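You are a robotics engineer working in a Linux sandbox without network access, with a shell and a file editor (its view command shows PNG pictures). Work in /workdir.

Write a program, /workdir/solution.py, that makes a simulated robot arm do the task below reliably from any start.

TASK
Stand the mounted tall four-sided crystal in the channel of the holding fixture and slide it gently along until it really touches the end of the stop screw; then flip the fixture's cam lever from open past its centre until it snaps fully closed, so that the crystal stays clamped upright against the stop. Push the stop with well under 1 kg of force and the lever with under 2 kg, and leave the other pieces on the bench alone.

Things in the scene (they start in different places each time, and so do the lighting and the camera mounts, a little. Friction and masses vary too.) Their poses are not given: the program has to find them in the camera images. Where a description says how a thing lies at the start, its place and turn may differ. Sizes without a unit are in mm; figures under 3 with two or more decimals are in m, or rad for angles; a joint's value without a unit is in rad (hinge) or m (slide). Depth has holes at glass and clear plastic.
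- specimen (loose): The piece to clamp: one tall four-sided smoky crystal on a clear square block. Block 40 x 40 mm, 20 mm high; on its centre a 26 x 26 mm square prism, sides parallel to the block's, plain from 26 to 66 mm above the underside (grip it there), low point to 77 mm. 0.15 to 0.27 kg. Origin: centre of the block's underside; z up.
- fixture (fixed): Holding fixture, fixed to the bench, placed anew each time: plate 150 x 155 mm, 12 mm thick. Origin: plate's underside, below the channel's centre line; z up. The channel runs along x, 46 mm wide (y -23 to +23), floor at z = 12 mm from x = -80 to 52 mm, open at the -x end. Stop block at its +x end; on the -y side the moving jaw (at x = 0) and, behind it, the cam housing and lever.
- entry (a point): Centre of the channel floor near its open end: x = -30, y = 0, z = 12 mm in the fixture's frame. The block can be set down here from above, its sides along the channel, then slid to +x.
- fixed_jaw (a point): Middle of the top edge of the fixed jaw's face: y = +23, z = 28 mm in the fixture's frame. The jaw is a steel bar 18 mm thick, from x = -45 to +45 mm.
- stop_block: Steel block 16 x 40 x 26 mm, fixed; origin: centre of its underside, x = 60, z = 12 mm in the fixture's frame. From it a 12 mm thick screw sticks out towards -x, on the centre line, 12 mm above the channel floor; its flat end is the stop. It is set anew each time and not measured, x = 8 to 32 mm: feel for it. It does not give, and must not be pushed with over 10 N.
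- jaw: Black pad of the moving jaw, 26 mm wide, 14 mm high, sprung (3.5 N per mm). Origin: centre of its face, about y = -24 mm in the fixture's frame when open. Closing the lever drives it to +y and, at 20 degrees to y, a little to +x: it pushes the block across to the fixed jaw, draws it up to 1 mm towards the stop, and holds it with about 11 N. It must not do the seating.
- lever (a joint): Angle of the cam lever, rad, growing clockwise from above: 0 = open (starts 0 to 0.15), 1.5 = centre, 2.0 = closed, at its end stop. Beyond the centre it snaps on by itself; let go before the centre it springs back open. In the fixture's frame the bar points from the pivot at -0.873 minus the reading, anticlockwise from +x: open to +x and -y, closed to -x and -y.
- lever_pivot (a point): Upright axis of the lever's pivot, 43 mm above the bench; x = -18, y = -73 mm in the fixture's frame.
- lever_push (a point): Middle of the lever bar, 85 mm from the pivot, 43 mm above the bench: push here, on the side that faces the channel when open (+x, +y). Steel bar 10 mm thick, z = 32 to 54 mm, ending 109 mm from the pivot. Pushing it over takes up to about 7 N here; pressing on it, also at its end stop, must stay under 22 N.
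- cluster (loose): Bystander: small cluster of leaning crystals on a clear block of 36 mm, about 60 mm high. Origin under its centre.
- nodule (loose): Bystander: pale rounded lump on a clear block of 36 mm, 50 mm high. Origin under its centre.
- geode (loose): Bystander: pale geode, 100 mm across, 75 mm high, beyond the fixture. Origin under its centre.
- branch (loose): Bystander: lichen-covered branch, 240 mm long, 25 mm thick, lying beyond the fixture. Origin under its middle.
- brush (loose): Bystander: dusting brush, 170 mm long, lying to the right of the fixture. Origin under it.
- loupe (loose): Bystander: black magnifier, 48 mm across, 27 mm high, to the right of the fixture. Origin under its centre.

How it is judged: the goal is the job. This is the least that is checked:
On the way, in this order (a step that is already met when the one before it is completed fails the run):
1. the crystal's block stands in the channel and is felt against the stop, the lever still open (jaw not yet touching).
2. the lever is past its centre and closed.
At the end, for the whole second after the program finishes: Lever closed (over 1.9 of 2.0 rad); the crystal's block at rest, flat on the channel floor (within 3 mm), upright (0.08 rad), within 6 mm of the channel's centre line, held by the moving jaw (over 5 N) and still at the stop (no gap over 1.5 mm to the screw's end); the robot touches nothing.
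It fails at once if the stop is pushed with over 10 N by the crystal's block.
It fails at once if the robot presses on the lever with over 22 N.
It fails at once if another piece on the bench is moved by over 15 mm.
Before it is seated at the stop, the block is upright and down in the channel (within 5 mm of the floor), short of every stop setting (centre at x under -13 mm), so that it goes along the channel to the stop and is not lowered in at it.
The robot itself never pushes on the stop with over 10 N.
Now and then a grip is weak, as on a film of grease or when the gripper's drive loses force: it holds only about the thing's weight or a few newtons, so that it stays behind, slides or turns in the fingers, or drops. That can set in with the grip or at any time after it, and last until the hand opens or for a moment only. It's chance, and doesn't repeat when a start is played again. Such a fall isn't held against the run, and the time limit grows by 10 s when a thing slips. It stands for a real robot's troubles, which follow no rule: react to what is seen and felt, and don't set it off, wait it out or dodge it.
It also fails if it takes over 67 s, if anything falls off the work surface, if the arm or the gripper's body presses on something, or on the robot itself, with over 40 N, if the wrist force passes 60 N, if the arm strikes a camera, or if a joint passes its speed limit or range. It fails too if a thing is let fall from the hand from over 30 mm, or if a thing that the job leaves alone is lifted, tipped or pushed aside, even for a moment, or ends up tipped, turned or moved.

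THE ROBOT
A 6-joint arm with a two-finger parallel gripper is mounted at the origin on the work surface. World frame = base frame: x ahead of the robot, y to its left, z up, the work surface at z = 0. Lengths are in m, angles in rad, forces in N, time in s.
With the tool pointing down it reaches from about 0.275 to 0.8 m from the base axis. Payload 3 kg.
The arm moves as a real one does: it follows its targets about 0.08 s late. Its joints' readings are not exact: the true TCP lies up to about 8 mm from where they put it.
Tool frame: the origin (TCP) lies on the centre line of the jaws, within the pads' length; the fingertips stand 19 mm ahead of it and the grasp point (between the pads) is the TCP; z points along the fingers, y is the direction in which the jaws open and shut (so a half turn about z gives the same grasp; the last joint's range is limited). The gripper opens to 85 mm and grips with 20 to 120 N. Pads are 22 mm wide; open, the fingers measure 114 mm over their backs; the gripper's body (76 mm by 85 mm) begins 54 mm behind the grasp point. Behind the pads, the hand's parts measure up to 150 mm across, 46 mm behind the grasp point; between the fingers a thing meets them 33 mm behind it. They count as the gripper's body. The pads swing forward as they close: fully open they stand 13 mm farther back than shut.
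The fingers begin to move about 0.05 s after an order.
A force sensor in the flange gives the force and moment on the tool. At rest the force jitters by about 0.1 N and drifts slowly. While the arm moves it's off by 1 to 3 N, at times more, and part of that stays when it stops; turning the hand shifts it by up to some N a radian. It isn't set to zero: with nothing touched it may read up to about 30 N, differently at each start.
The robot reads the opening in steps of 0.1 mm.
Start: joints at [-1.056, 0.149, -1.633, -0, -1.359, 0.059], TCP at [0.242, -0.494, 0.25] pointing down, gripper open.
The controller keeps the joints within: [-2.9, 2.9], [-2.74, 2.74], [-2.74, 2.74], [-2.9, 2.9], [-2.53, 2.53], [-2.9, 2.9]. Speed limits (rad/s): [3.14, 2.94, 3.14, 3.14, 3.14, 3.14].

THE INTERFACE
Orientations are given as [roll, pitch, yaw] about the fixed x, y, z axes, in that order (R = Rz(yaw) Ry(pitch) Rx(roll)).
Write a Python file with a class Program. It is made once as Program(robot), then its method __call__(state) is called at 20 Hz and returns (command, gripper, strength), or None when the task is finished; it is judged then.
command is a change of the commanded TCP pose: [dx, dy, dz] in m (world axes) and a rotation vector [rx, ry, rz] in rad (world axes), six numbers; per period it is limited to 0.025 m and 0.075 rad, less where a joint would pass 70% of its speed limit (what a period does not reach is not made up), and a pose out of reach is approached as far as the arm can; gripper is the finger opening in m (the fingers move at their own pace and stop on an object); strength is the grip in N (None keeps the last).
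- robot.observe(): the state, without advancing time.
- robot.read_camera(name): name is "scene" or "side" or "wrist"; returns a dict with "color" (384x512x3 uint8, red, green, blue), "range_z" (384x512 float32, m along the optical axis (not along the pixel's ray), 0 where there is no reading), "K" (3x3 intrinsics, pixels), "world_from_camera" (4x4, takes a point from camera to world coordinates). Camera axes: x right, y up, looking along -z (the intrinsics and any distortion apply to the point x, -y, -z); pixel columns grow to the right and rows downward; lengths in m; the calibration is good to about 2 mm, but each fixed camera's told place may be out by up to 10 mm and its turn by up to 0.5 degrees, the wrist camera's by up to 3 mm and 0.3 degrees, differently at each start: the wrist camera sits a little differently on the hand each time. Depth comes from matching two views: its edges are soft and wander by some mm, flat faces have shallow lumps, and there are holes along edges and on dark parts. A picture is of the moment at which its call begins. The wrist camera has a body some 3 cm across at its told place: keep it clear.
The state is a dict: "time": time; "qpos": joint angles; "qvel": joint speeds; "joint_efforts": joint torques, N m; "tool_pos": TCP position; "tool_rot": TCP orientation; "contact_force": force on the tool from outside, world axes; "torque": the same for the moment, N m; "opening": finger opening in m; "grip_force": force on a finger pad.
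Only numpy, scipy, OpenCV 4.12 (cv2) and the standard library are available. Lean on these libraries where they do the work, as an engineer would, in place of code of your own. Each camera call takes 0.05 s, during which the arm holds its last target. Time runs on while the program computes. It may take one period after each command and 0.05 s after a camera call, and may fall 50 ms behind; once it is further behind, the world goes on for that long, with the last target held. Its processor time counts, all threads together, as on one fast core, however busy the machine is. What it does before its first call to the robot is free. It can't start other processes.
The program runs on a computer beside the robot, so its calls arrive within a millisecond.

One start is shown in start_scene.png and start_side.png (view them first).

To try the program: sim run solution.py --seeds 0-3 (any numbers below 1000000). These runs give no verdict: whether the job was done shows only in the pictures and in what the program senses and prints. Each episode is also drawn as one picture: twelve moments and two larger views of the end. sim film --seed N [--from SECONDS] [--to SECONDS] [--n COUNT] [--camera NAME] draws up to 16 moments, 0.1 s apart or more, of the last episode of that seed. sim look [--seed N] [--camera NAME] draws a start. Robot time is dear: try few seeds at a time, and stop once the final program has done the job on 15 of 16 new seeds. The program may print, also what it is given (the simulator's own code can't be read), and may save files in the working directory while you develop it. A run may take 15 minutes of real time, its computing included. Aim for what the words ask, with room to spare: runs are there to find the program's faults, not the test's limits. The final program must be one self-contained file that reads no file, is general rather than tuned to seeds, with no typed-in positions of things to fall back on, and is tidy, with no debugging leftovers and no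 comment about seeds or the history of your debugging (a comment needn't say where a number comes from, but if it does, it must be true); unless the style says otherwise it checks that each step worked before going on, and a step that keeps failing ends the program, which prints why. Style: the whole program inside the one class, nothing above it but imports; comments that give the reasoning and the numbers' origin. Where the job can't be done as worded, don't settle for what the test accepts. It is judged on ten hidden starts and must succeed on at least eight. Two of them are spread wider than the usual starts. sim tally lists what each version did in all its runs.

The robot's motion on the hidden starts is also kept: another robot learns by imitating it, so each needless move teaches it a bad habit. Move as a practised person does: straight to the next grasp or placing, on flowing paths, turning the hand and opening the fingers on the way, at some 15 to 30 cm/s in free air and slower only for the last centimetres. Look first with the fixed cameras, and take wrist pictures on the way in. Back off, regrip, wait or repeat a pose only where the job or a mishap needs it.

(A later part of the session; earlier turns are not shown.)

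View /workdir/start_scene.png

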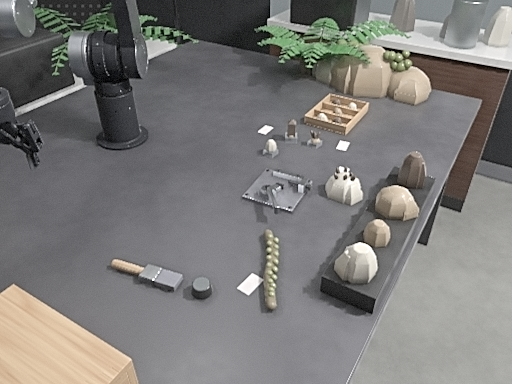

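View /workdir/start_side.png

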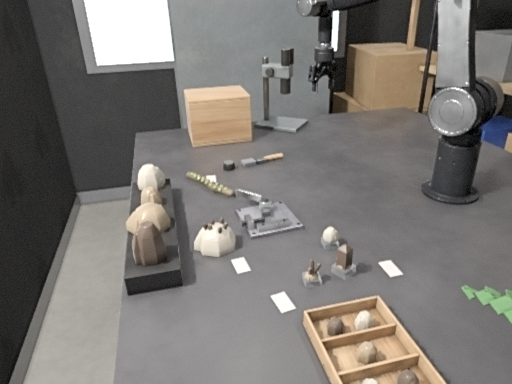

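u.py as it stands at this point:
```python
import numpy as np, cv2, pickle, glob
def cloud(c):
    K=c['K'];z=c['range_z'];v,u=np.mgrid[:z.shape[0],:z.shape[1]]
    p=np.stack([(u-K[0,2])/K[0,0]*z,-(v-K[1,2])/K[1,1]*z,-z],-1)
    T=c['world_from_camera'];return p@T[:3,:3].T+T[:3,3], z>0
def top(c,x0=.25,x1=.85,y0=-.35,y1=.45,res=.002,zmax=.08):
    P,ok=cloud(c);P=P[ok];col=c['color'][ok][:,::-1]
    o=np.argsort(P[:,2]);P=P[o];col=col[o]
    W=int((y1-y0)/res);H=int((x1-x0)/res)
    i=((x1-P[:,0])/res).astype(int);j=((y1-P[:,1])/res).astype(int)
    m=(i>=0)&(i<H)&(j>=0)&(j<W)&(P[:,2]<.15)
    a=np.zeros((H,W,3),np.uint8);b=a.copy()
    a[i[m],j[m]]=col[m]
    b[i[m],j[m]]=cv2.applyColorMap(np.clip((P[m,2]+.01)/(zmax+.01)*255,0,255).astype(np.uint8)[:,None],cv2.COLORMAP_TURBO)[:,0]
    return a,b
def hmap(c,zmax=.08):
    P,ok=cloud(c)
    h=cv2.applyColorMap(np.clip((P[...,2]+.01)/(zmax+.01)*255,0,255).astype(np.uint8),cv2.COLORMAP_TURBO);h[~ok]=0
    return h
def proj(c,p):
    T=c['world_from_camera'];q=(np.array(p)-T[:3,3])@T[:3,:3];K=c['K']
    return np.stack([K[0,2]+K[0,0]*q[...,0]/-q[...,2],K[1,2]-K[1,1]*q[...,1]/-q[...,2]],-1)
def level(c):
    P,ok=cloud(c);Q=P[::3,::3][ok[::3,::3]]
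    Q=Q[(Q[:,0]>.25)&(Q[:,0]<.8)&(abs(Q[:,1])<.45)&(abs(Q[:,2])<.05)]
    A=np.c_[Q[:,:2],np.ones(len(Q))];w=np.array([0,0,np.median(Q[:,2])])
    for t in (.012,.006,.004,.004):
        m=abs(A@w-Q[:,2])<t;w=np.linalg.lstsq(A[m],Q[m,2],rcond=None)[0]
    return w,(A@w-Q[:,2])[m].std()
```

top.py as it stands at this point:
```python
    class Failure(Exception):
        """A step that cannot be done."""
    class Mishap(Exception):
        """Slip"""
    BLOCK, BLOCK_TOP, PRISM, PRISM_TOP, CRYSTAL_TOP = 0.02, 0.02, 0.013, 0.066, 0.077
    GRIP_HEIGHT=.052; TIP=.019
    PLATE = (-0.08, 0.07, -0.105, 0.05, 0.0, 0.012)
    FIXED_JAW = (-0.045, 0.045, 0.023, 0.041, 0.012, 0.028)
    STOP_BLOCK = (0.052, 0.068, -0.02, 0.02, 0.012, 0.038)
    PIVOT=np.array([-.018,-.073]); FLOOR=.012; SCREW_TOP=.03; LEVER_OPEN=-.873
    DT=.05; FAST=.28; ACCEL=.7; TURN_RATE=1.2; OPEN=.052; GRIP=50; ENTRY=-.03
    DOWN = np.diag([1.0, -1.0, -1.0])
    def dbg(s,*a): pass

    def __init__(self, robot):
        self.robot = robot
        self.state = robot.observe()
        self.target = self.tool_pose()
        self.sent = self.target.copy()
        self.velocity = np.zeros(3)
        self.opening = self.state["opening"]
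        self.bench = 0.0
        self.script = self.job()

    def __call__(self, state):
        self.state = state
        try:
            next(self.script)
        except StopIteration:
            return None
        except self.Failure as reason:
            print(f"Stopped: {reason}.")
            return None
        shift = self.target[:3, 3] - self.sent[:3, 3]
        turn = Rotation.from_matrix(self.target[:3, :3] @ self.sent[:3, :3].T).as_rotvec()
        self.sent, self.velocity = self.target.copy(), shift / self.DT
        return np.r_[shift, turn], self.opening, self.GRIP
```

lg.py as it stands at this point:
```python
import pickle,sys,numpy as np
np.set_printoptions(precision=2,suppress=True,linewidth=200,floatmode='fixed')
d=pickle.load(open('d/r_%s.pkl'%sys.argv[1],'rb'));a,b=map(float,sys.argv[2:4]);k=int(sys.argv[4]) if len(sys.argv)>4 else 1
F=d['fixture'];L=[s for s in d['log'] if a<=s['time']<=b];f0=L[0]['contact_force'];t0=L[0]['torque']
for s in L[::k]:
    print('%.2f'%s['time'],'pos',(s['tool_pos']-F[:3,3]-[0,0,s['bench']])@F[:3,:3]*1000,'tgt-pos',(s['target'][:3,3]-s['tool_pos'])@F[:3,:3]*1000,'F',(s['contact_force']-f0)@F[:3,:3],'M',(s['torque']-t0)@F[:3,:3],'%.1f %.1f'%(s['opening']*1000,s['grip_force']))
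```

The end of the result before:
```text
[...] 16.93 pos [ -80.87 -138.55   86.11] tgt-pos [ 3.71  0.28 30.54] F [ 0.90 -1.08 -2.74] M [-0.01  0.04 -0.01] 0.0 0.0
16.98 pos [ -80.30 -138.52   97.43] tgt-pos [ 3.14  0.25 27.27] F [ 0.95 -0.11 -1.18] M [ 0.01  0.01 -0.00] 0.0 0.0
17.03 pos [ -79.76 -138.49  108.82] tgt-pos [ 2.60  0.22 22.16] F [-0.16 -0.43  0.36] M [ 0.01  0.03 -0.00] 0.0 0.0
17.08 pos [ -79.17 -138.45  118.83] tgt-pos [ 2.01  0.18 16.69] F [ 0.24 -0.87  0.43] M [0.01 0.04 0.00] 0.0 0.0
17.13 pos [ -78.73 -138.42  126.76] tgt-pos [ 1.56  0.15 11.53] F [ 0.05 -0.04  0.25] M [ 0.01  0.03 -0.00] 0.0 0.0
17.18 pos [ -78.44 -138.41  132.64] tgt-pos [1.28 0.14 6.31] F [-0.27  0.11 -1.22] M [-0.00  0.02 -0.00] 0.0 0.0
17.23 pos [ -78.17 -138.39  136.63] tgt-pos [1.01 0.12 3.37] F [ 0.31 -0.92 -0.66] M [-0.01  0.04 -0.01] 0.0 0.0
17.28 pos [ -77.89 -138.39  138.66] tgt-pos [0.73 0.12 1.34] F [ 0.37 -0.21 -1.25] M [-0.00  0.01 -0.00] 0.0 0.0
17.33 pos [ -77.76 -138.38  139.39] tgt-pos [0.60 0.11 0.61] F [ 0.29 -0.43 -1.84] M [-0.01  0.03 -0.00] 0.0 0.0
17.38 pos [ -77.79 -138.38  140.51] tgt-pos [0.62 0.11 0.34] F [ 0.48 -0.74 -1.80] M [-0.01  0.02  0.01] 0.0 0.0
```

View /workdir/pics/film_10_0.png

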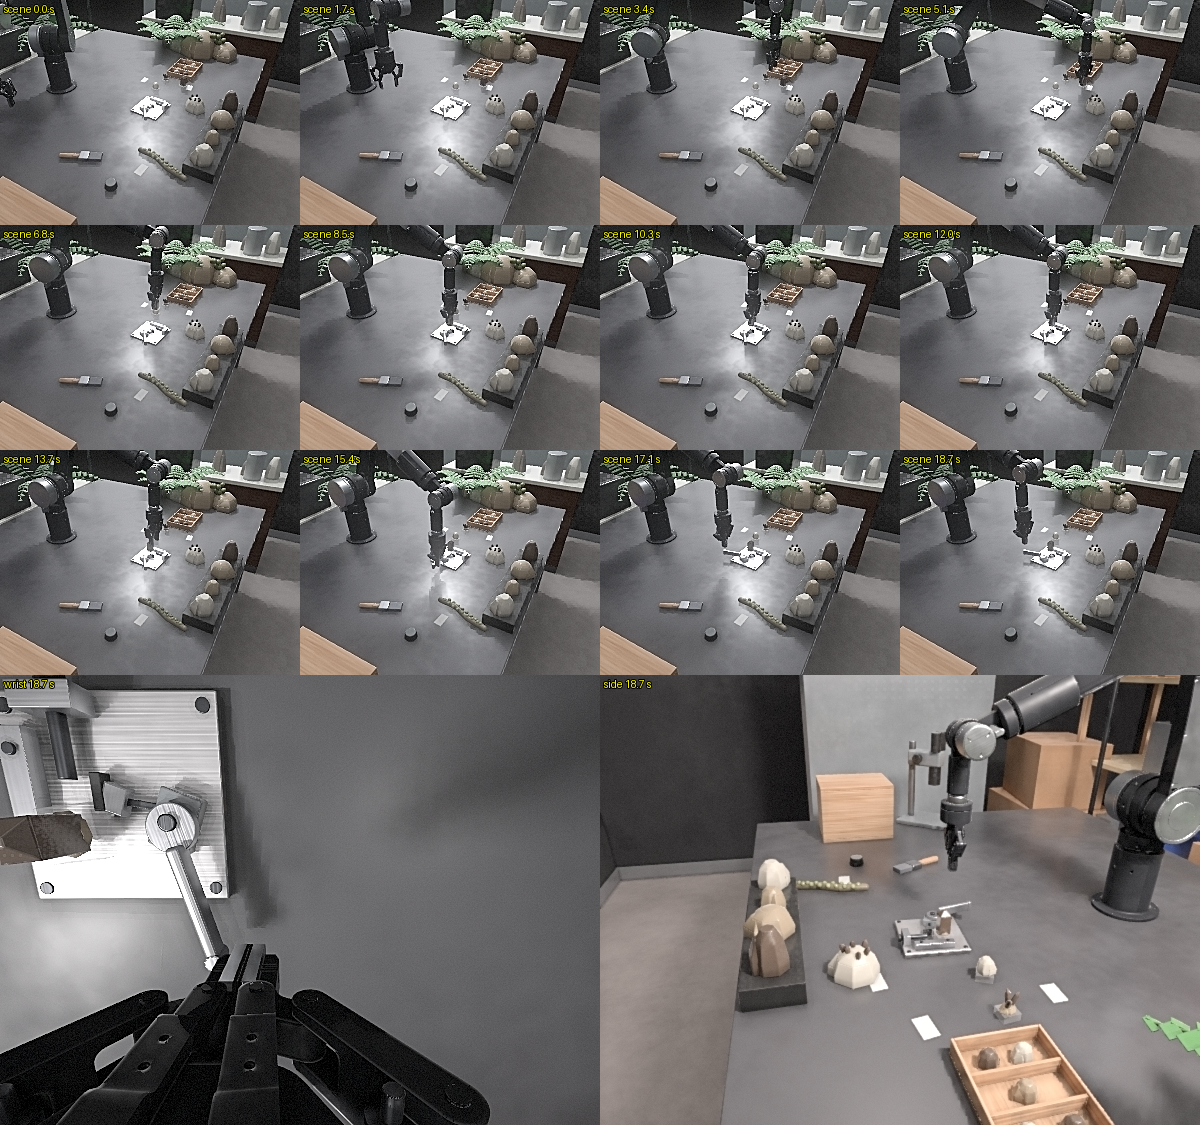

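```bash
cd /workdir; python3 - <<'E'
s=open('move.py').read()
open('move.py','w').write(s[:s.index('    def tick(')])
E
cat > top.py <<'E'
    """Stands the crystal in the fixture, slides it to the stop and closes the cam lever.

    The job is written as one generator that sets a target pose and yields once a period.
    Positions are in the arm's told x and y and in height above the bench; self.bench is the
    told z of the bench as the wrist camera last saw it. Lengths in m, forces in N."""

    class Failure(Exception):
        """The job cannot go on."""

    class Mishap(Exception):
        """A step went wrong in a way that another try may mend."""

    # The crystal and the fixture, from the task's description. Boxes are x0, x1, y0, y1, z0, z1;
    # where the plate lies around the channel was measured in wrist pictures.
    BLOCK, BLOCK_TOP = 0.020, 0.020
    PRISM, PRISM_TOP, CRYSTAL_TOP = 0.013, 0.066, 0.077
    PLATE = (-0.080, 0.070, -0.105, 0.050, 0.0, 0.012)
    FIXED_JAW = (-0.045, 0.045, 0.023, 0.041, 0.012, 0.028)
    STOP_BLOCK = (0.052, 0.068, -0.020, 0.020, 0.012, 0.038)
    FLOOR, SCREW_TOP, ENTRY = 0.012, 0.030, -0.030
    PIVOT, LEVER_OPEN = np.array([-0.018, -0.073]), -0.873

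    DT = 0.05
    TIP = 0.019  # fingertips ahead of the TCP
    # Gripped here, the fingertips (33 mm) are on the plain sides and the point is 8 mm short of the palm.
    GRIP_HEIGHT = 0.052
    # Many times what the weight needs, yet light enough for the crystal to turn between the pads
    # before the stop feels 10 N.
    GRIP = 25.0
    OPEN = 0.052  # 13 mm of room on each side of the prism
    FAST, ACCEL, TURN_RATE = 0.28, 0.7, 1.2
    SKIM = 0.001

    def __init__(self, robot):
        self.robot = robot
        self.state = robot.observe()
        self.target = self.tool_pose()
        self.sent = self.target.copy()
        self.velocity = np.zeros(3)
        self.opening = self.state["opening"]
        self.bench = 0.0
        self.fixture = None  # its pose
        self.stop = None  # x of the screw's end in the fixture, as seen
        self.clutter = None  # points seen above the bench
        self.held = None  # the crystal's pose in the tool frame while it is gripped
        self.zero, self.force_limit = self.state["contact_force"], np.inf
        self.script = self.job()

    def __call__(self, state):
        self.state = state
        try:
            next(self.script)
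        except StopIteration:
            return None
        except self.Failure as reason:
            print(f"Stopped: {reason}.")
            return None
        shift = self.target[:3, 3] - self.sent[:3, 3]
        turn = Rotation.from_matrix(self.target[:3, :3] @ self.sent[:3, :3].T).as_rotvec()
        self.sent, self.velocity = self.target.copy(), shift / self.DT
        return np.r_[shift, turn], self.opening, self.GRIP

    def dbg(s,*a): pass
E
cat > job.py <<'E'
    def tick(self, count=1):
        """Let periods pass, watching the grip and the wrist force."""
        for _ in range(count):
            yield
            if self.held is not None and self.state["opening"] < 2 * self.PRISM - 0.003:
                raise self.Mishap("the crystal has left the fingers")
            if np.linalg.norm(self.force()) > self.force_limit:
                raise self.Mishap("the hand has met something")

    def step(self, velocity):
        """One period at a velocity given in the fixture's axes."""
        self.target[:3, 3] += self.fixture[:3, :3] @ velocity * self.DT
        yield from self.tick()

    def watch_force(self, limit):
        """Zero the force, whose offset wanders as the arm moves, and set the most that is expected."""
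        self.zero, self.force_limit = self.state["contact_force"], limit

    def force(self):
        """Force on the tool since it was zeroed, in the fixture's axes."""
        return (self.state["contact_force"] - self.zero) @ self.fixture[:3, :3]

    def hand(self):
        """The tool's pose with z as the height above the bench."""
        return self.pose([0, 0, -self.bench], 0.0) @ self.tool_pose()

    def block_position(self):
        """Where the held block's underside is in the fixture's frame."""
        return self.to_local(self.fixture, (self.hand() @ self.held)[:3, 3])

    def downward(self, yaw):
        return Rotation.from_euler("xyz", [np.pi, 0, yaw]).as_matrix()

    def square_to(self, crystal, yaw):
        """The crystal's pose, turned by the quarter turns that bring it nearest to yaw."""
        return crystal @ self.pose([0, 0, 0], np.round((yaw - self.yaw_of(crystal)) / (np.pi / 2)) * np.pi / 2)

    # ------------------------------------------------------------------ the job

    def job(self):
        crystal = yield from self.approach(self.survey())
        yield from self.grasp(crystal)
        yield from self.carry()
        yield from self.set_down()
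        yield from self.slide()
        yield from self.release()
        yield from self.close_lever()

    def survey(self):
        """Find the fixture and the crystal with the fixed cameras, to within some 15 mm."""
        views = [self.look(name) for name in ("scene", "side")]
        points = np.vstack([self.bench_points(view) for view in views])
        self.clutter = points[points[:, 2] > 0.02]
        share, self.fixture = self.match_fixture(points, np.array([0.45, 0]), 0.6, np.arange(36) * np.pi / 18, 0.006)
        if share < 0.3:
            raise self.Failure("the fixture is not to be seen")
        spots = sorted(filter(None, map(self.spot_crystal, views)), key=lambda spot: spot[0])
        self.dbg("survey", share, spots)
        if not spots:
            raise self.Failure("the crystal is not to be seen")
        return np.mean([xy for _, xy in spots if np.linalg.norm(xy - spots[0][1]) < 0.04], axis=0)

    def approach(self, near):
        """Fly to the crystal; a wrist picture on the way in tells how it is turned."""
        yaw = self.yaw_of(self.fixture)
        self.opening = self.OPEN
        yield from self.follow([[*near, 0.16], [*near, 0.11]], self.downward(yaw),
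                               end_speed=0.15, leave=0.09, turned_by=0.1, blend=0.06)
        view = self.look("wrist")
        crystal = self.see_standing(view, near, 0.0)
        if crystal is None:
            raise self.Mishap("the crystal is not where it was seen")
        return self.square_to(crystal, yaw)

    def grasp(self, crystal):
        """Come down over the standing crystal and close the fingers on its sides."""
        above = self.to_world(crystal, [[0, 0, 0.14], [0, 0, 0.108]])
        yield from self.follow(above, self.downward(self.yaw_of(crystal)), end_speed=0.08, turned_by=0.01)
        seen = self.see_standing(self.look("wrist"), crystal[:2, 3], crystal[2, 3])
        if seen is not None:
            crystal = self.square_to(seen, self.yaw_of(crystal))
        self.watch_force(12)
        route = self.to_world(crystal, [[0, 0, 0.09], [0, 0, self.GRIP_HEIGHT]])
        yield from self.follow(route, self.downward(self.yaw_of(crystal)), speed=0.15, turned_by=0.025)
        yield from self.close_on(crystal)

    def close_on(self, crystal):
        self.opening, self.force_limit = 0.0, 30
        for _ in range(20):
            yield from self.tick()
            if self.state["grip_force"] > 0.8 * self.GRIP:
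                break
        if abs(self.state["opening"] - 2 * self.PRISM) > 0.003:
            raise self.Mishap("the fingers have not closed on the crystal's sides")
        self.held = np.linalg.inv(self.hand()) @ crystal

    def see_held(self, view):
        """Measure the crystal in the fingers, and return how far its block has shifted there."""
        crystal = view.tool @ self.held
        evidence = self.crystal_evidence(view, self.to_world(crystal, [0, 0, 0.03]), 0.065, crystal[2, 3] + 0.005)
        crystal, share, rim = self.fit_crystal(view, evidence, crystal, [0, 1, 2, 4])
        held = np.linalg.inv(view.tool) @ crystal
        self.dbg("held", held[:3, 3], held[0, 2], share, rim)
        shift = np.linalg.norm((held - self.held)[[0, 2], 3])
        self.held = held
        return shift

    def see_fixture(self, view):
        """Measure the fixture and its screw in a wrist picture."""
        fixture = self.fit_fixture(view, self.fixture)
        if fixture is None:
            raise self.Mishap("the fixture's edges are not to be seen")
        self.fixture = fixture
        self.stop = self.screw_end(view) or self.stop
        self.dbg("fixture", fixture[:2, 3], self.yaw_of(fixture), self.stop, self.bench)

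    def over_entry(self, height):
        """The tool's pose that has the held block's underside at this height over the entry."""
        return self.fixture @ self.pose([self.ENTRY, 0, height], 0.0) @ np.linalg.inv(self.held)

    def carry(self):
        """Lift the crystal clear of what is on the way and bring it over the channel's entry."""
        start, goal = self.hand()[:3, 3], self.over_entry(0.046)
        way = goal[:2, 3] - start[:2]
        offsets = self.clutter[:, :2] - start[:2]
        aside = offsets - np.clip(offsets @ way / (way @ way), 0, 1)[:, None] * way
        beneath = (np.linalg.norm(aside, axis=1) < 0.05) & (np.linalg.norm(offsets, axis=1) > 0.04)
        highest = np.sort(np.r_[np.full(5, self.FIXED_JAW[5]), self.clutter[beneath, 2]])[-5]
        level = highest + 0.022 + self.GRIP_HEIGHT
        self.dbg("carry", highest)
        self.watch_force(20)
        yield from self.follow([start + [0, 0, 0.025]], end_speed=0.12)
        self.see_held(self.look("wrist"))
        yield from self.follow([[*start[:2], level], [*goal[:2, 3], level], goal[:3, 3]], goal[:3, :3],
                               end_speed=0.12, leave=0.045, turned_by=0.05)
        view = self.look("wrist")
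        self.see_held(view)
        share, self.fixture = self.match_fixture(view.points[::2, ::2][view.valid[::2, ::2]], self.fixture[:2, 3], 0.185,
                                                 self.yaw_of(self.fixture) + np.arange(-3, 4) * 0.05, 0.003)
        self.see_fixture(view)

    def set_down(self):
        """Lower the block into the channel until the floor is felt."""
        level = max(self.block_position()[2] - 0.005, 0.045)
        yield from self.follow([self.over_entry(z)[:3, 3] for z in (level, 0.035)], self.over_entry(0)[:3, :3],
                               end_speed=0.05, turned_by=0.005)
        view = self.look("wrist")
        self.see_held(view)
        self.see_fixture(view)
        self.watch_force(6)
        yield from self.follow([self.over_entry(z)[:3, 3] for z in (0.03, 0.0135)], self.over_entry(0)[:3, :3],
                               speed=0.05, end_speed=0.008, turned_by=0.015)
        self.watch_force(20)
        while self.force()[2] < 2.5:
            x, y, z = self.block_position()
            self.dbg("down", self.block_position() * 1000, self.force())
            if z < self.FLOOR - 0.003:
                raise self.Mishap("the floor is not felt")
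            yield from self.step([0, -2 * y, -0.006])

    def slide(self):
        """Slide the block along the channel until the stop is felt."""
        floor = self.block_position()[2]
        self.target[2, 3] = self.state["tool_pos"][2] + 0.0015
        while self.block_position()[2] < floor + 0.0004:
            self.dbg("ease", self.block_position() * 1000, self.force())
            yield from self.step([0, 0, 0.004])
        pushes, speed, t0 = [], 0.0, self.state["torque"]
        while True:
            x, y, z = self.block_position()
            gap = self.stop - self.BLOCK - x
            self.dbg("slide", self.block_position() * 1000, gap * 1000, self.force(), (self.state["torque"] - t0) @ self.fixture[:3, :3])
            pushes.append(-self.force()[0])
            if len(pushes) > 4 and pushes[-1] - np.median(pushes[-14:-2]) > 2.5 or gap < -0.003:
                break
            speed = min(speed + 0.005, np.clip(2.5 * (gap - 0.001), 0.004, 0.025))
            yield from self.step([speed, -2 * y, 2.5 * (floor + self.SKIM - z)])
        free = np.median(pushes[-14:-2])
        for _ in range(25):
            push = -self.force()[0] - free
            self.dbg("seat", self.block_position() * 1000, push, self.force(), (self.state["torque"] - t0) @ self.fixture[:3, :3])
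            if self.force()[2] > 3.5:
                break
            yield from self.step([np.clip(0.001 * (3 - push), -0.003, 0.002), 0, -0.005])
        view = self.look("wrist")
        self.see_held(view)
        self.dbg("seated", self.to_local(self.fixture, (view.tool @ self.held)[:3, 3]), self.screw_end(view))

    def release(self):
        self.held, self.opening = None, 0.044
        yield from self.tick(3)
        p = self.hand()[:3, 3]
        yield from self.follow([[*p[:2], 0.11]], end_speed=0.15)
        view = self.look("wrist")
        self.see_fixture(view)
        crystal = self.see_standing(view, p[:2], self.FLOOR)
        self.dbg("released", self.to_local(self.fixture, crystal[:3, 3]), self.yaw_of(self.square_to(crystal, self.yaw_of(self.fixture))) - self.yaw_of(self.fixture))

    def lever_push(self, angle, gap=0.0):
        """TCP position at which the shut fingers are gap short of the bar when it is at angle."""
        along = np.array([np.cos(self.LEVER_OPEN - angle), np.sin(self.LEVER_OPEN - angle)])
        across = np.array([-along[1], along[0]])
        # Half the bar, and the reach of the shut fingers' 22 x 29 mm section towards it.
        offset = 0.005 + np.abs(across) @ [0.011, 0.0145] + gap
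        return self.to_world(self.fixture, [*(self.PIVOT + 0.085 * along + offset * across), 0.04 + self.TIP])

    def close_lever(self):
        here, start = self.target[:2, 3].copy(), self.lever_push(0, 0.013)
        yield from self.follow([[*here, 0.128], [*start[:2], 0.128], start], self.downward(self.yaw_of(self.fixture)),
                               end_speed=self.FAST, leave=0.16, turned_by=0.16, blend=0.025)
        self.opening = 0.0
        self.watch_force(17)
        yield from self.follow([[*start[:2], 0.128], start, self.lever_push(0)], end_speed=0.05)
        yield from self.follow([self.lever_push(a) for a in np.linspace(0.1, 1.72, 17)], speed=0.09)
        end = self.lever_push(1.72)
        yield from self.follow([[*end[:2], 0.1], self.to_world(self.fixture, [-0.06, -0.1, 0.15])])
        view = self.look("wrist")
        self.dbg("lever", self.lever_angle(view))
        crystal = self.see_standing(view, self.to_world(self.fixture, [self.stop - self.BLOCK, 0, 0])[:2], self.FLOOR)
        self.dbg("end", crystal is not None and self.to_local(self.fixture, crystal[:3, 3]))
E
cat > mk.sh <<'E'
cat head.py top.py see.py move.py job.py dev.py > try.py
E
sh mk.sh; rm d/r_*; sim run try.py --seeds 0-1; cat d/r_*.txt
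```

```text
seed 0: ran (17.03 s, 0.13 s of it while the program computed)
  peaks (forces smoothed over 0.04 s; joint_speed as a share of its limit): {'wrist_N': 9.4, 'joint_speed': 0.4}
  printed:
    id 4298
seed 1: ran (17.76 s, 0.16 s of it while the program computed)
  peaks (forces smoothed over 0.04 s; joint_speed as a share of its limit): {'wrist_N': 15.22, 'joint_speed': 0.29}
  printed:
    id 1099
seed 0 drawn, picture: /workdir/pics/film_12_0.png
seed 1 drawn, picture: /workdir/pics/film_12_1.png
2 run
0.00 survey 0.6127 [(np.float64(0.4482878894217101), array([0.6278, 0.3615], dtype=float32)), (np.float64(0.6022675196329752), array([0.6303, 0.344 ], dtype=float32))]
3.66 standing 0.9953 145 454 145
4.21 standing 0.9976 135 451 140
5.06 carry 0.0438
5.36 held [ 0.0009 -0.0008  0.0523] 0.0016 1.0000 156
7.06 held [ 0.001  -0.0007  0.0521] -0.0006 1.0000 79
7.06 fixture [0.4767 0.0445] 0.0532 0.0123 0.0061
7.61 held [ 0.001  -0.0008  0.0523] 0.0004 0.9952 155
7.61 fixture [0.477  0.0443] 0.0553 0.0118 0.0057
8.21 down [-30.1946  -0.3779  13.9024] [0. 0. 0.]
8.26 down [-30.2864  -0.4208  13.5167] [-0.1675 -0.3508  0.4907]
8.31 down [-30.1562  -0.4031  13.5082] [-0.1293 -0.11    0.9291]
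8.36 down [-29.9263  -0.3811  13.5115] [-0.0332 -0.6559  0.6359]
8.41 down [-29.6583  -0.3459  13.5077] [-0.1072 -0.1462  0.712 ]
8.46 down [-29.4061  -0.3185  13.5077] [-0.3581 -0.3399  0.8986]
8.51 down [-29.3308  -0.3142  13.2316] [-0.1377 -0.4812  0.9408]
8.56 down [-29.3186  -0.3126  12.8499] [-0.33   -0.4962  0.731 ]
8.61 down [-29.3134  -0.312   12.4719] [ 0.0966 -0.0466  0.9814]
8.66 down [-29.6211  -0.3481  11.9125] [-0.3744 -0.3916  0.6075]
8.71 ease [-29.7567  -0.3381  11.553 ] [-0.8117  1.5648 14.1123]
8.76 ease [-29.7309  -0.3377  11.5463] [-1.7966  2.0887 16.9034]
8.81 ease [-29.7207  -0.3375  11.5407] [-1.7375  2.3057 16.8055]
8.86 ease [-29.7253  -0.3343  11.5481] [-1.9985  2.0019 16.6064]
8.91 ease [-29.7388  -0.3406  11.5364] [-1.8453  2.0016 16.5979]
8.96 ease [-29.7198  -0.3391  11.5461] [-2.0035  2.1507 16.6682]
9.01 ease [-29.7234  -0.338   11.5447] [-1.9763  1.9952 16.8185]
9.06 ease [-29.7285  -0.3403  11.5456] [-2.0509  2.0551 16.7404]
9.11 ease [-29.7623  -0.3433  11.5475] [-0.3169  1.8058 15.5785]
9.16 ease [-29.796   -0.3455  11.552 ] [ 0.8458  2.0146 14.8289]
9.21 ease [-29.7882  -0.3506  11.5581] [ 0.5894  1.9723 14.7631]
9.26 ease [-29.7876  -0.3472  11.5555] [ 0.7488  2.0966 14.954 ]
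9.31 ease [-29.8098  -0.3413  11.5563] [ 1.4899  2.1571 14.278 ]
9.36 ease [-29.8643  -0.3509  11.559 ] [ 3.0569  2.0574 13.3268]
9.41 ease [-29.8673  -0.3545  11.562 ] [ 3.1731  2.2553 13.762 ]
9.46 ease [-29.8678  -0.3516  11.5618] [ 3.2198  2.022  13.0868]
9.51 ease [-29.8667  -0.3554  11.5647] [ 3.2628  2.1531 13.3095]
9.56 ease [-29.9648  -0.3683  11.5872] [ 5.3778  2.1414 10.4501]
9.61 ease [-30.4424  -0.4259  11.6298] [-0.3914  0.2526  2.0146]
9.66 ease [-31.6402  -0.5612  11.762 ] [-0.082  -0.72    0.6468]
9.71 slide [-32.3983  -0.6507  12.25  ] 24.1483 [ 0.1501 -0.1114  0.4969] [0. 0. 0.]
9.76 slide [-32.4378  -0.6528  13.0036] 24.1878 [-0.0877 -0.4086  0.751 ] [-0.001  -0.0221  0.0002]
9.81 slide [-32.2688  -0.6343  13.7096] 24.0188 [-0.1362 -0.6782  0.8325] [-0.0056 -0.0276 -0.0159]
9.86 slide [-32.2845  -0.6421  14.0569] 24.0345 [-0.2161 -0.4487  0.5238] [-0.002  -0.0295 -0.0056]
9.91 slide [-32.2078  -0.6329  14.2393] 23.9578 [-0.8638 -0.6399 -0.1009] [-0.0072  0.0201 -0.0059]
9.96 slide [-30.8435  -0.4772  15.2221] 22.5935 [-0.8276 -0.8379 -0.5234] [ 0.0027  0.0345 -0.0126]
10.01 slide [-28.3165  -0.204   16.8988] 20.0665 [-0.1085 -0.4298  0.0799] [-0.0042  0.0121 -0.0097]
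10.06 slide [-25.568    0.1051  18.4344] 17.3180 [ 0.4502 -0.1944  0.9491] [ 0.0086 -0.0394 -0.008 ]
10.11 slide [-23.498    0.3259  18.9039] 15.2480 [-0.1958 -0.4775  1.3818] [-0.0036 -0.0413 -0.0154]
10.16 slide [-22.3187   0.4507  18.296 ] 14.0687 [-0.0289 -0.9252  1.101 ] [ 0.005  -0.0427 -0.0054]
10.21 slide [-21.745    0.5243  17.0269] 13.4950 [ 0.168  -0.7734  0.7877] [ 0.0005 -0.0275 -0.0142]
10.26 slide [-21.3668   0.5583  15.5853] 13.1168 [ 0.0968 -0.5941  0.7649] [ 0.0031 -0.011  -0.0125]
10.31 slide [-20.8872   0.6139  14.3228] 12.6372 [ 0.1649 -0.6197  0.3618] [ 0.0001 -0.0124 -0.0068]
10.36 slide [-19.8782   0.7305  13.4147] 11.6282 [-0.1305 -0.6073  0.5751] [-0.001   0.0052 -0.0117]
10.41 slide [-18.1859   0.8305  12.8911] 9.9359 [-0.1806 -0.5236  0.5299] [ 0.0031 -0.0213 -0.0126]
10.46 slide [-16.4345   0.7593  12.7052] 8.1845 [ 0.1411 -0.2792  0.7269] [-0.0192 -0.0337 -0.0052]
10.51 slide [-14.9996   0.8716  12.6518] 6.7496 [ 0.4836 -0.3795  0.5002] [ 0.0085 -0.0256  0.007 ]
10.56 slide [-13.7871   1.0086  12.6601] 5.5371 [-0.2585 -0.4875 -0.0661] [ 0.0076 -0.029  -0.0068]
10.61 slide [-12.813    0.8455  12.6557] 4.5630 [ 0.3269 -0.2389 -0.1115] [ 0.0128 -0.0248 -0.0024]
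10.66 slide [-12.0738   0.5197  12.6283] 3.8238 [-0.2463 -0.3826  0.4657] [ 0.0096 -0.0247 -0.0182]
10.71 slide [-11.5375   0.1878  12.5902] 3.2875 [-0.0894 -0.5442  0.3498] [-0.0036 -0.0176 -0.0032]
10.76 slide [-11.1099  -0.0987  12.5773] 2.8599 [-0.4489 -0.5166  0.0169] [ 0.0094 -0.0262 -0.01  ]
10.81 slide [-10.7621  -0.295   12.5758] 2.5121 [-0.3304 -0.5111  0.3086] [ 0.0103 -0.0317 -0.0064]
10.86 slide [-10.4864  -0.4248  12.5737] 2.2364 [ 0.1412 -0.1461  0.5442] [ 0.0052 -0.0223 -0.0094]
10.91 slide [-10.2366  -0.4901  12.5745] 1.9866 [ 0.2249 -0.3222  0.3625] [ 0.0112 -0.0149 -0.0037]
10.96 slide [-9.9921 -0.5007 12.5937] 1.7421 [ 0.1473 -0.0544  0.5202] [ 0.0098 -0.0119 -0.0089]
11.01 slide [-9.7786 -0.4886 12.5979] 1.5286 [-0.1716 -0.4185  0.1595] [ 0.01   -0.0177 -0.0078]
11.06 slide [-9.5555 -0.4668 12.5919] 1.3055 [-0.1042 -0.1895  0.2788] [ 0.0169 -0.0131  0.0033]
11.11 slide [-9.3294 -0.4393 12.5919] 1.0794 [ 0.0524 -0.083   0.2831] [ 0.0137 -0.0067 -0.0104]
11.16 slide [-9.1062 -0.4243 12.574 ] 0.8562 [ 0.0706 -0.2931 -0.1014] [ 0.0027 -0.0084 -0.0114]
11.21 slide [-8.881  -0.4015 12.5714] 0.6310 [-0.1797 -0.5477  0.4707] [ 0.0004 -0.0165 -0.0122]
11.26 slide [-8.6596 -0.3662 12.5571] 0.4096 [-0.0374 -0.4888  0.344 ] [ 0.0032 -0.01   -0.0152]
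11.31 slide [-8.4356 -0.3519 12.5558] 0.1856 [-0.2433 -0.5274  0.149 ] [ 0.0109 -0.0077 -0.0087]
11.36 slide [-8.2216 -0.3263 12.5444] -0.0284 [ 0.0267 -0.5238  0.3665] [ 0.0089 -0.0127 -0.0076]
11.41 slide [-7.9932 -0.3088 12.5467] -0.2568 [ 0.0586 -0.6184 -0.043 ] [ 0.0005 -0.013  -0.017 ]
11.46 slide [-7.8843 -0.2943 12.5127] -0.3657 [-3.1551 -0.7411  2.6262] [-0.0362  0.5963 -0.019 ]
11.46 seat [-7.8843 -0.2943 12.5127] 3.1497 [-3.1551 -0.7411  2.6262] [-0.0362  0.5963 -0.019 ]
11.51 seat [-7.8577 -0.2806 12.4086] 4.0968 [-4.1021 -0.9697  3.1927] [-0.0208  0.8375 -0.0149]
11.56 seat [-7.8849 -0.2806 12.2443] 2.8514 [-2.8567 -0.6657  2.3519] [ 0.0052  0.566  -0.0025]
11.61 seat [-7.9421 -0.2922 12.0612] 1.0320 [-1.0374 -0.5493  0.8022] [-0.0003  0.14   -0.0175]
11.66 seat [-7.941  -0.2948 11.8835] 0.1945 [-0.1998 -0.8508  0.6685] [ 0.0013  0.0363 -0.0023]
11.71 seat [-7.8658 -0.2764 11.7806] 4.1880 [-4.1933  0.4413 11.0957] [ 0.1289  0.813  -0.0255]
11.71 held [ 0.0009 -0.0009  0.0523] 0.0024 1.0000 103
11.71 seated [-0.0082 -0.0002  0.0116] None
12.31 fixture [0.4777 0.0447] 0.0460 0.0118 0.0060
12.31 standing 1.0000 106 402 116
12.31 released [-0.0091 -0.0007  0.012 ] 0.0206
16.41 lever 1.9245
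16.41 standing 1.0000 82 405 82
16.41 end [-0.0082  0.001   0.012 ]
0.00 survey 0.6325 [(np.float64(0.4773445849148732), array([0.6288, 0.3296], dtype=float32)), (np.float64(0.8718620194838598), array([0.628 , 0.3121], dtype=float32))]
3.53 standing 1.0000 139 400 139
4.08 standing 1.0000 134 439 137
4.98 carry 0.0311
5.28 held [0.0005 0.0018 0.0519] 0.0087 1.0000 148
6.48 held [0.0006 0.002  0.0518] 0.0047 1.0000 77
6.48 fixture [0.5692 0.0724] -0.0864 0.0102 0.0067
6.98 held [0.0005 0.0018 0.0519] 0.0091 1.0000 148
6.98 fixture [0.5696 0.0724] -0.0884 0.0107 0.0065
7.53 down [-29.853   -0.7132  14.9375] [0. 0. 0.]
7.58 down [-30.0574  -0.7826  13.7796] [ 0.1196 -0.2396 -0.1488]
7.63 down [-30.0832  -0.8056  13.3178] [-0.3027 -0.0822  0.1145]
7.68 down [-29.839   -1.056   13.2555] [-0.4155 -0.3039  0.3414]
7.73 down [-29.5784  -1.1492  13.2495] [-0.112   0.0596  0.2659]
7.78 down [-29.433   -1.1054  13.1246] [ 0.0139  0.1377 -0.2685]
7.83 down [-29.3229  -1.077   12.9397] [-0.2608 -0.1345  0.4076]
7.88 down [-29.2552  -1.0549  12.6769] [-0.1431 -0.4737  0.5281]
7.93 down [-29.2159  -1.0422  12.3686] [0.1041 0.0608 0.1506]
7.98 down [-29.1669  -1.0253  12.0564] [-0.2477 -0.4963  0.2766]
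8.03 ease [-29.087   -0.9785  11.9053] [-0.5992 -1.1507 10.2229]
8.08 ease [-29.0912  -0.9068  11.9067] [-0.1363 -3.3066 11.027 ]
8.13 ease [-29.0844  -0.895   11.9104] [-0.462  -3.5805  9.2629]
8.18 ease [-29.0913  -0.8904  11.8994] [-0.5285 -4.0695  9.3984]
8.23 ease [-29.0859  -0.9031  11.9144] [-0.4421 -3.8238  9.4606]
8.28 ease [-29.0861  -0.8932  11.9113] [-0.7168 -3.9223  9.2223]
8.33 ease [-29.0927  -0.8907  11.9048] [-0.4788 -4.1704  9.2067]
8.38 ease [-29.0881  -0.8907  11.9129] [-0.7439 -3.6759  9.3027]
8.43 ease [-29.0986  -0.8897  11.9036] [-0.6877 -4.033   9.3863]
8.48 ease [-29.0803  -0.8912  11.915 ] [-0.5756 -3.8688  9.381 ]
8.53 ease [-29.1792  -0.8968  11.9299] [ 1.3138 -2.5577  8.8414]
8.58 ease [-29.1817  -0.9017  11.929 ] [ 1.4858 -2.3784  8.7556]
8.63 ease [-29.184   -0.9146  11.9309] [ 1.5596 -2.6525  8.523 ]
8.68 ease [-29.1796  -0.9066  11.9263] [ 1.3901 -2.6159  8.6798]
8.73 ease [-29.1903  -0.9135  11.9307] [ 2.1316 -2.4229  8.8767]
8.78 ease [-29.2807  -0.9262  11.9392] [ 3.4477 -1.352   8.1786]
8.83 ease [-29.2706  -0.9165  11.9487] [ 3.3107 -1.5882  8.361 ]
8.88 ease [-29.2775  -0.9186  11.9395] [ 3.3207 -1.552   8.1779]
8.93 ease [-29.2723  -0.9284  11.9372] [ 3.1479 -1.529   8.1721]
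8.98 ease [-29.3198  -0.9285  11.9484] [ 4.0487 -1.1078  8.4891]
9.03 ease [-29.4451  -0.9409  11.9586] [4.6476 0.0925 8.2161]
9.08 ease [-29.4416  -0.9448  11.9635] [4.4334 0.1856 7.9053]
9.13 ease [-29.4468  -0.9466  11.954 ] [4.5668 0.2027 7.9056]
9.18 ease [-29.4503  -0.945   11.9714] [ 4.5656 -0.0027  6.9529]
9.23 ease [-30.3584  -1.1787  12.0569] [-0.2448 -0.5585 -0.3817]
9.28 slide [-31.7068  -1.5006  12.5644] 22.4568 [-0.3524 -0.9471  0.2003] [0. 0. 0.]
9.33 slide [-32.2005  -1.258   13.3886] 22.9505 [-0.1087 -0.3817 -0.0969] [ 0.0367 -0.0154  0.0142]
9.38 slide [-32.044   -0.8409  14.2525] 22.7940 [ 0.1131 -0.2115 -0.1729] [ 0.043  -0.0415  0.0001]
9.43 slide [-32.0401  -0.5695  14.7225] 22.7901 [-0.2583 -0.6523  0.0394] [ 0.0241 -0.0316  0.0066]
9.48 slide [-31.8995  -0.4207  15.0648] 22.6495 [-0.6497 -0.8719 -0.7302] [ 0.0115  0.009  -0.002 ]
9.53 slide [-30.6039  -0.033   16.2108] 21.3539 [-0.4314 -0.9128 -0.9195] [ 0.0134  0.0137 -0.0035]
9.58 slide [-28.2494   0.6752  18.0341] 18.9994 [-0.8423 -0.7438 -0.1166] [0.0176 0.0197 0.0152]
9.63 slide [-25.4629   1.5148  19.9901] 16.2129 [ 0.0003 -0.7111  0.4876] [ 0.0309 -0.0173  0.0097]
9.68 slide [-23.2064   2.197   20.8305] 13.9564 [-0.1694 -1.0579  0.6015] [ 0.0231 -0.0288  0.0098]
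9.73 slide [-21.8322   2.6064  20.3125] 12.5822 [-0.361  -0.7634  0.1716] [ 0.0241 -0.0278  0.0132]
9.78 slide [-21.1739   2.8069  18.8304] 11.9239 [-0.6674 -0.9573  0.186 ] [ 0.0057 -0.017   0.0087]
9.83 slide [-20.8309   2.851   16.9867] 11.5809 [-0.6812 -2.8586  1.9755] [-0.4566  0.0087 -0.039 ]
9.88 slide [-20.4033   2.8575  15.3202] 11.1533 [-1.7144 -4.1322  2.2255] [-0.6462  0.1396 -0.0295]
9.93 slide [-19.6106   2.571   14.0367] 10.3606 [-1.325  -0.5384  0.2783] [0.0266 0.0076 0.0021]
9.98 slide [-18.452    2.0297  13.2322] 9.2020 [-1.1986 -0.6235 -0.1151] [ 0.0105 -0.0097  0.0055]
10.03 slide [-17.0407   1.3736  12.8278] 7.7907 [-0.9886  0.197  -0.6238] [0.0335 0.0078 0.0209]
10.08 slide [-15.5603   0.7023  12.6974] 6.3103 [-0.5552  0.246   0.0088] [ 0.0455 -0.0141  0.0168]
10.13 slide [-14.2236   0.1026  12.7116] 4.9736 [ 0.0517 -0.0813 -0.3119] [ 0.0437 -0.0373  0.0005]
10.18 slide [-13.1204  -0.3645  12.7653] 3.8704 [-0.4224 -0.2592 -0.1846] [ 0.0271 -0.021   0.0051]
10.23 slide [-12.2878  -0.7211  12.8235] 3.0378 [-0.8397 -0.5548 -0.0839] [ 0.0179 -0.0221  0.0092]
10.28 slide [-11.7067  -0.9521  12.8535] 2.4567 [-0.3767 -0.7031 -0.1446] [ 0.0157 -0.0184  0.0065]
10.33 slide [-11.3232  -1.0727  12.845 ] 2.0732 [-0.4228 -0.6042 -0.1675] [ 0.0244 -0.0078  0.0146]
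10.38 slide [-11.0343  -1.1169  12.8534] 1.7843 [-0.9179 -0.6459  0.0763] [ 0.0238 -0.0076  0.0161]
10.43 slide [-10.7956  -1.0736  12.862 ] 1.5456 [-0.5731 -0.667  -0.074 ] [ 0.0222 -0.0135  0.0134]
10.48 slide [-10.5398  -1.0005  12.8848] 1.2898 [-0.5082 -0.2712  0.0243] [ 0.0368 -0.0013  0.0128]
10.53 slide [-10.2744  -0.9245  12.8916] 1.0244 [-0.6718 -0.4827 -0.0207] [ 0.0198 -0.0003  0.0161]
10.58 slide [-10.088   -0.5722  12.8631] 0.8380 [-0.7534 -0.4333  0.0962] [ 0.0357 -0.0091  0.0083]
10.63 slide [-9.9062 -0.3008 12.8253] 0.6562 [-0.5037 -0.6925  0.3794] [ 0.0355 -0.0078  0.0028]
10.68 slide [-9.6509 -0.2192 12.8156] 0.4009 [-0.3304 -0.4836  0.3375] [ 0.028  -0.0133  0.0119]
10.73 slide [-9.3961 -0.1414 12.8086] 0.1461 [-0.6965 -0.6985 -0.0436] [ 0.0274 -0.0017  0.0111]
10.78 slide [-9.2079 -0.0925 12.8028] -0.0421 [-3.0072 -1.4962  1.7698] [-0.1057  0.4301  0.0043]
10.78 seat [-9.2079 -0.0925 12.8028] 2.5012 [-3.0072 -1.4962  1.7698] [-0.1057  0.4301  0.0043]
10.83 seat [-9.158  -0.0627 12.7132] 4.8036 [-5.3096 -1.3627  3.4686] [-0.1136  0.9004  0.0025]
10.88 seat [-9.1653 -0.057  12.5557] 4.1485 [-4.6545 -0.5437  3.3854] [0.0103 0.7611 0.0102]
10.93 seat [-9.2118 -0.0733 12.3782] 2.2892 [-2.7952 -0.5548  1.5019] [0.0373 0.4338 0.0099]
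10.98 seat [-9.2532 -0.0971 12.2305] 0.8646 [-1.3706 -0.278   1.3297] [0.0613 0.171  0.017 ]
11.03 seat [-9.2354 -0.0863 12.1642] 0.4359 [-0.9419  0.2961  6.1222] [0.1459 0.0858 0.0066]
11.03 held [0.0004 0.0018 0.0517] 0.0087 1.0000 96
11.03 seated [-0.0096 -0.0003  0.0121] None
11.63 fixture [0.57   0.0727] -0.0953 0.0107 0.0067
11.63 standing 1.0000 115 402 127
11.63 released [-0.01   -0.0006  0.012 ] 0.0047
15.68 lever 1.9269
15.68 standing 0.9924 88 424 88
15.68 end [-0.009   0.0015  0.012 ]
```

```bash
cd /workdir; cat > pv.py <<'E'
from u import *
import sys
d=pickle.load(open('d/r_%s.pkl'%sys.argv[1],'rb'));P=[c for c in d['pics'] if c['name']=='wrist']
a,b=(int(x) for x in sys.argv[2:4]);P=P[a:b]
r=[]
for c in P:
    im=c['color'][...,::-1].copy();cv2.putText(im,'%.2f'%c['st']['time'],(5,20),0,.7,(0,255,255),2);r.append(np.vstack([im,hmap(c,.1)]))
while len(r)%4: r.append(r[0]*0)
cv2.imwrite('a.png',np.vstack([np.hstack(r[i:i+4]) for i in range(0,len(r),4)]))
E
python3 pv.py 1099 0 8
```

View /workdir/a.png

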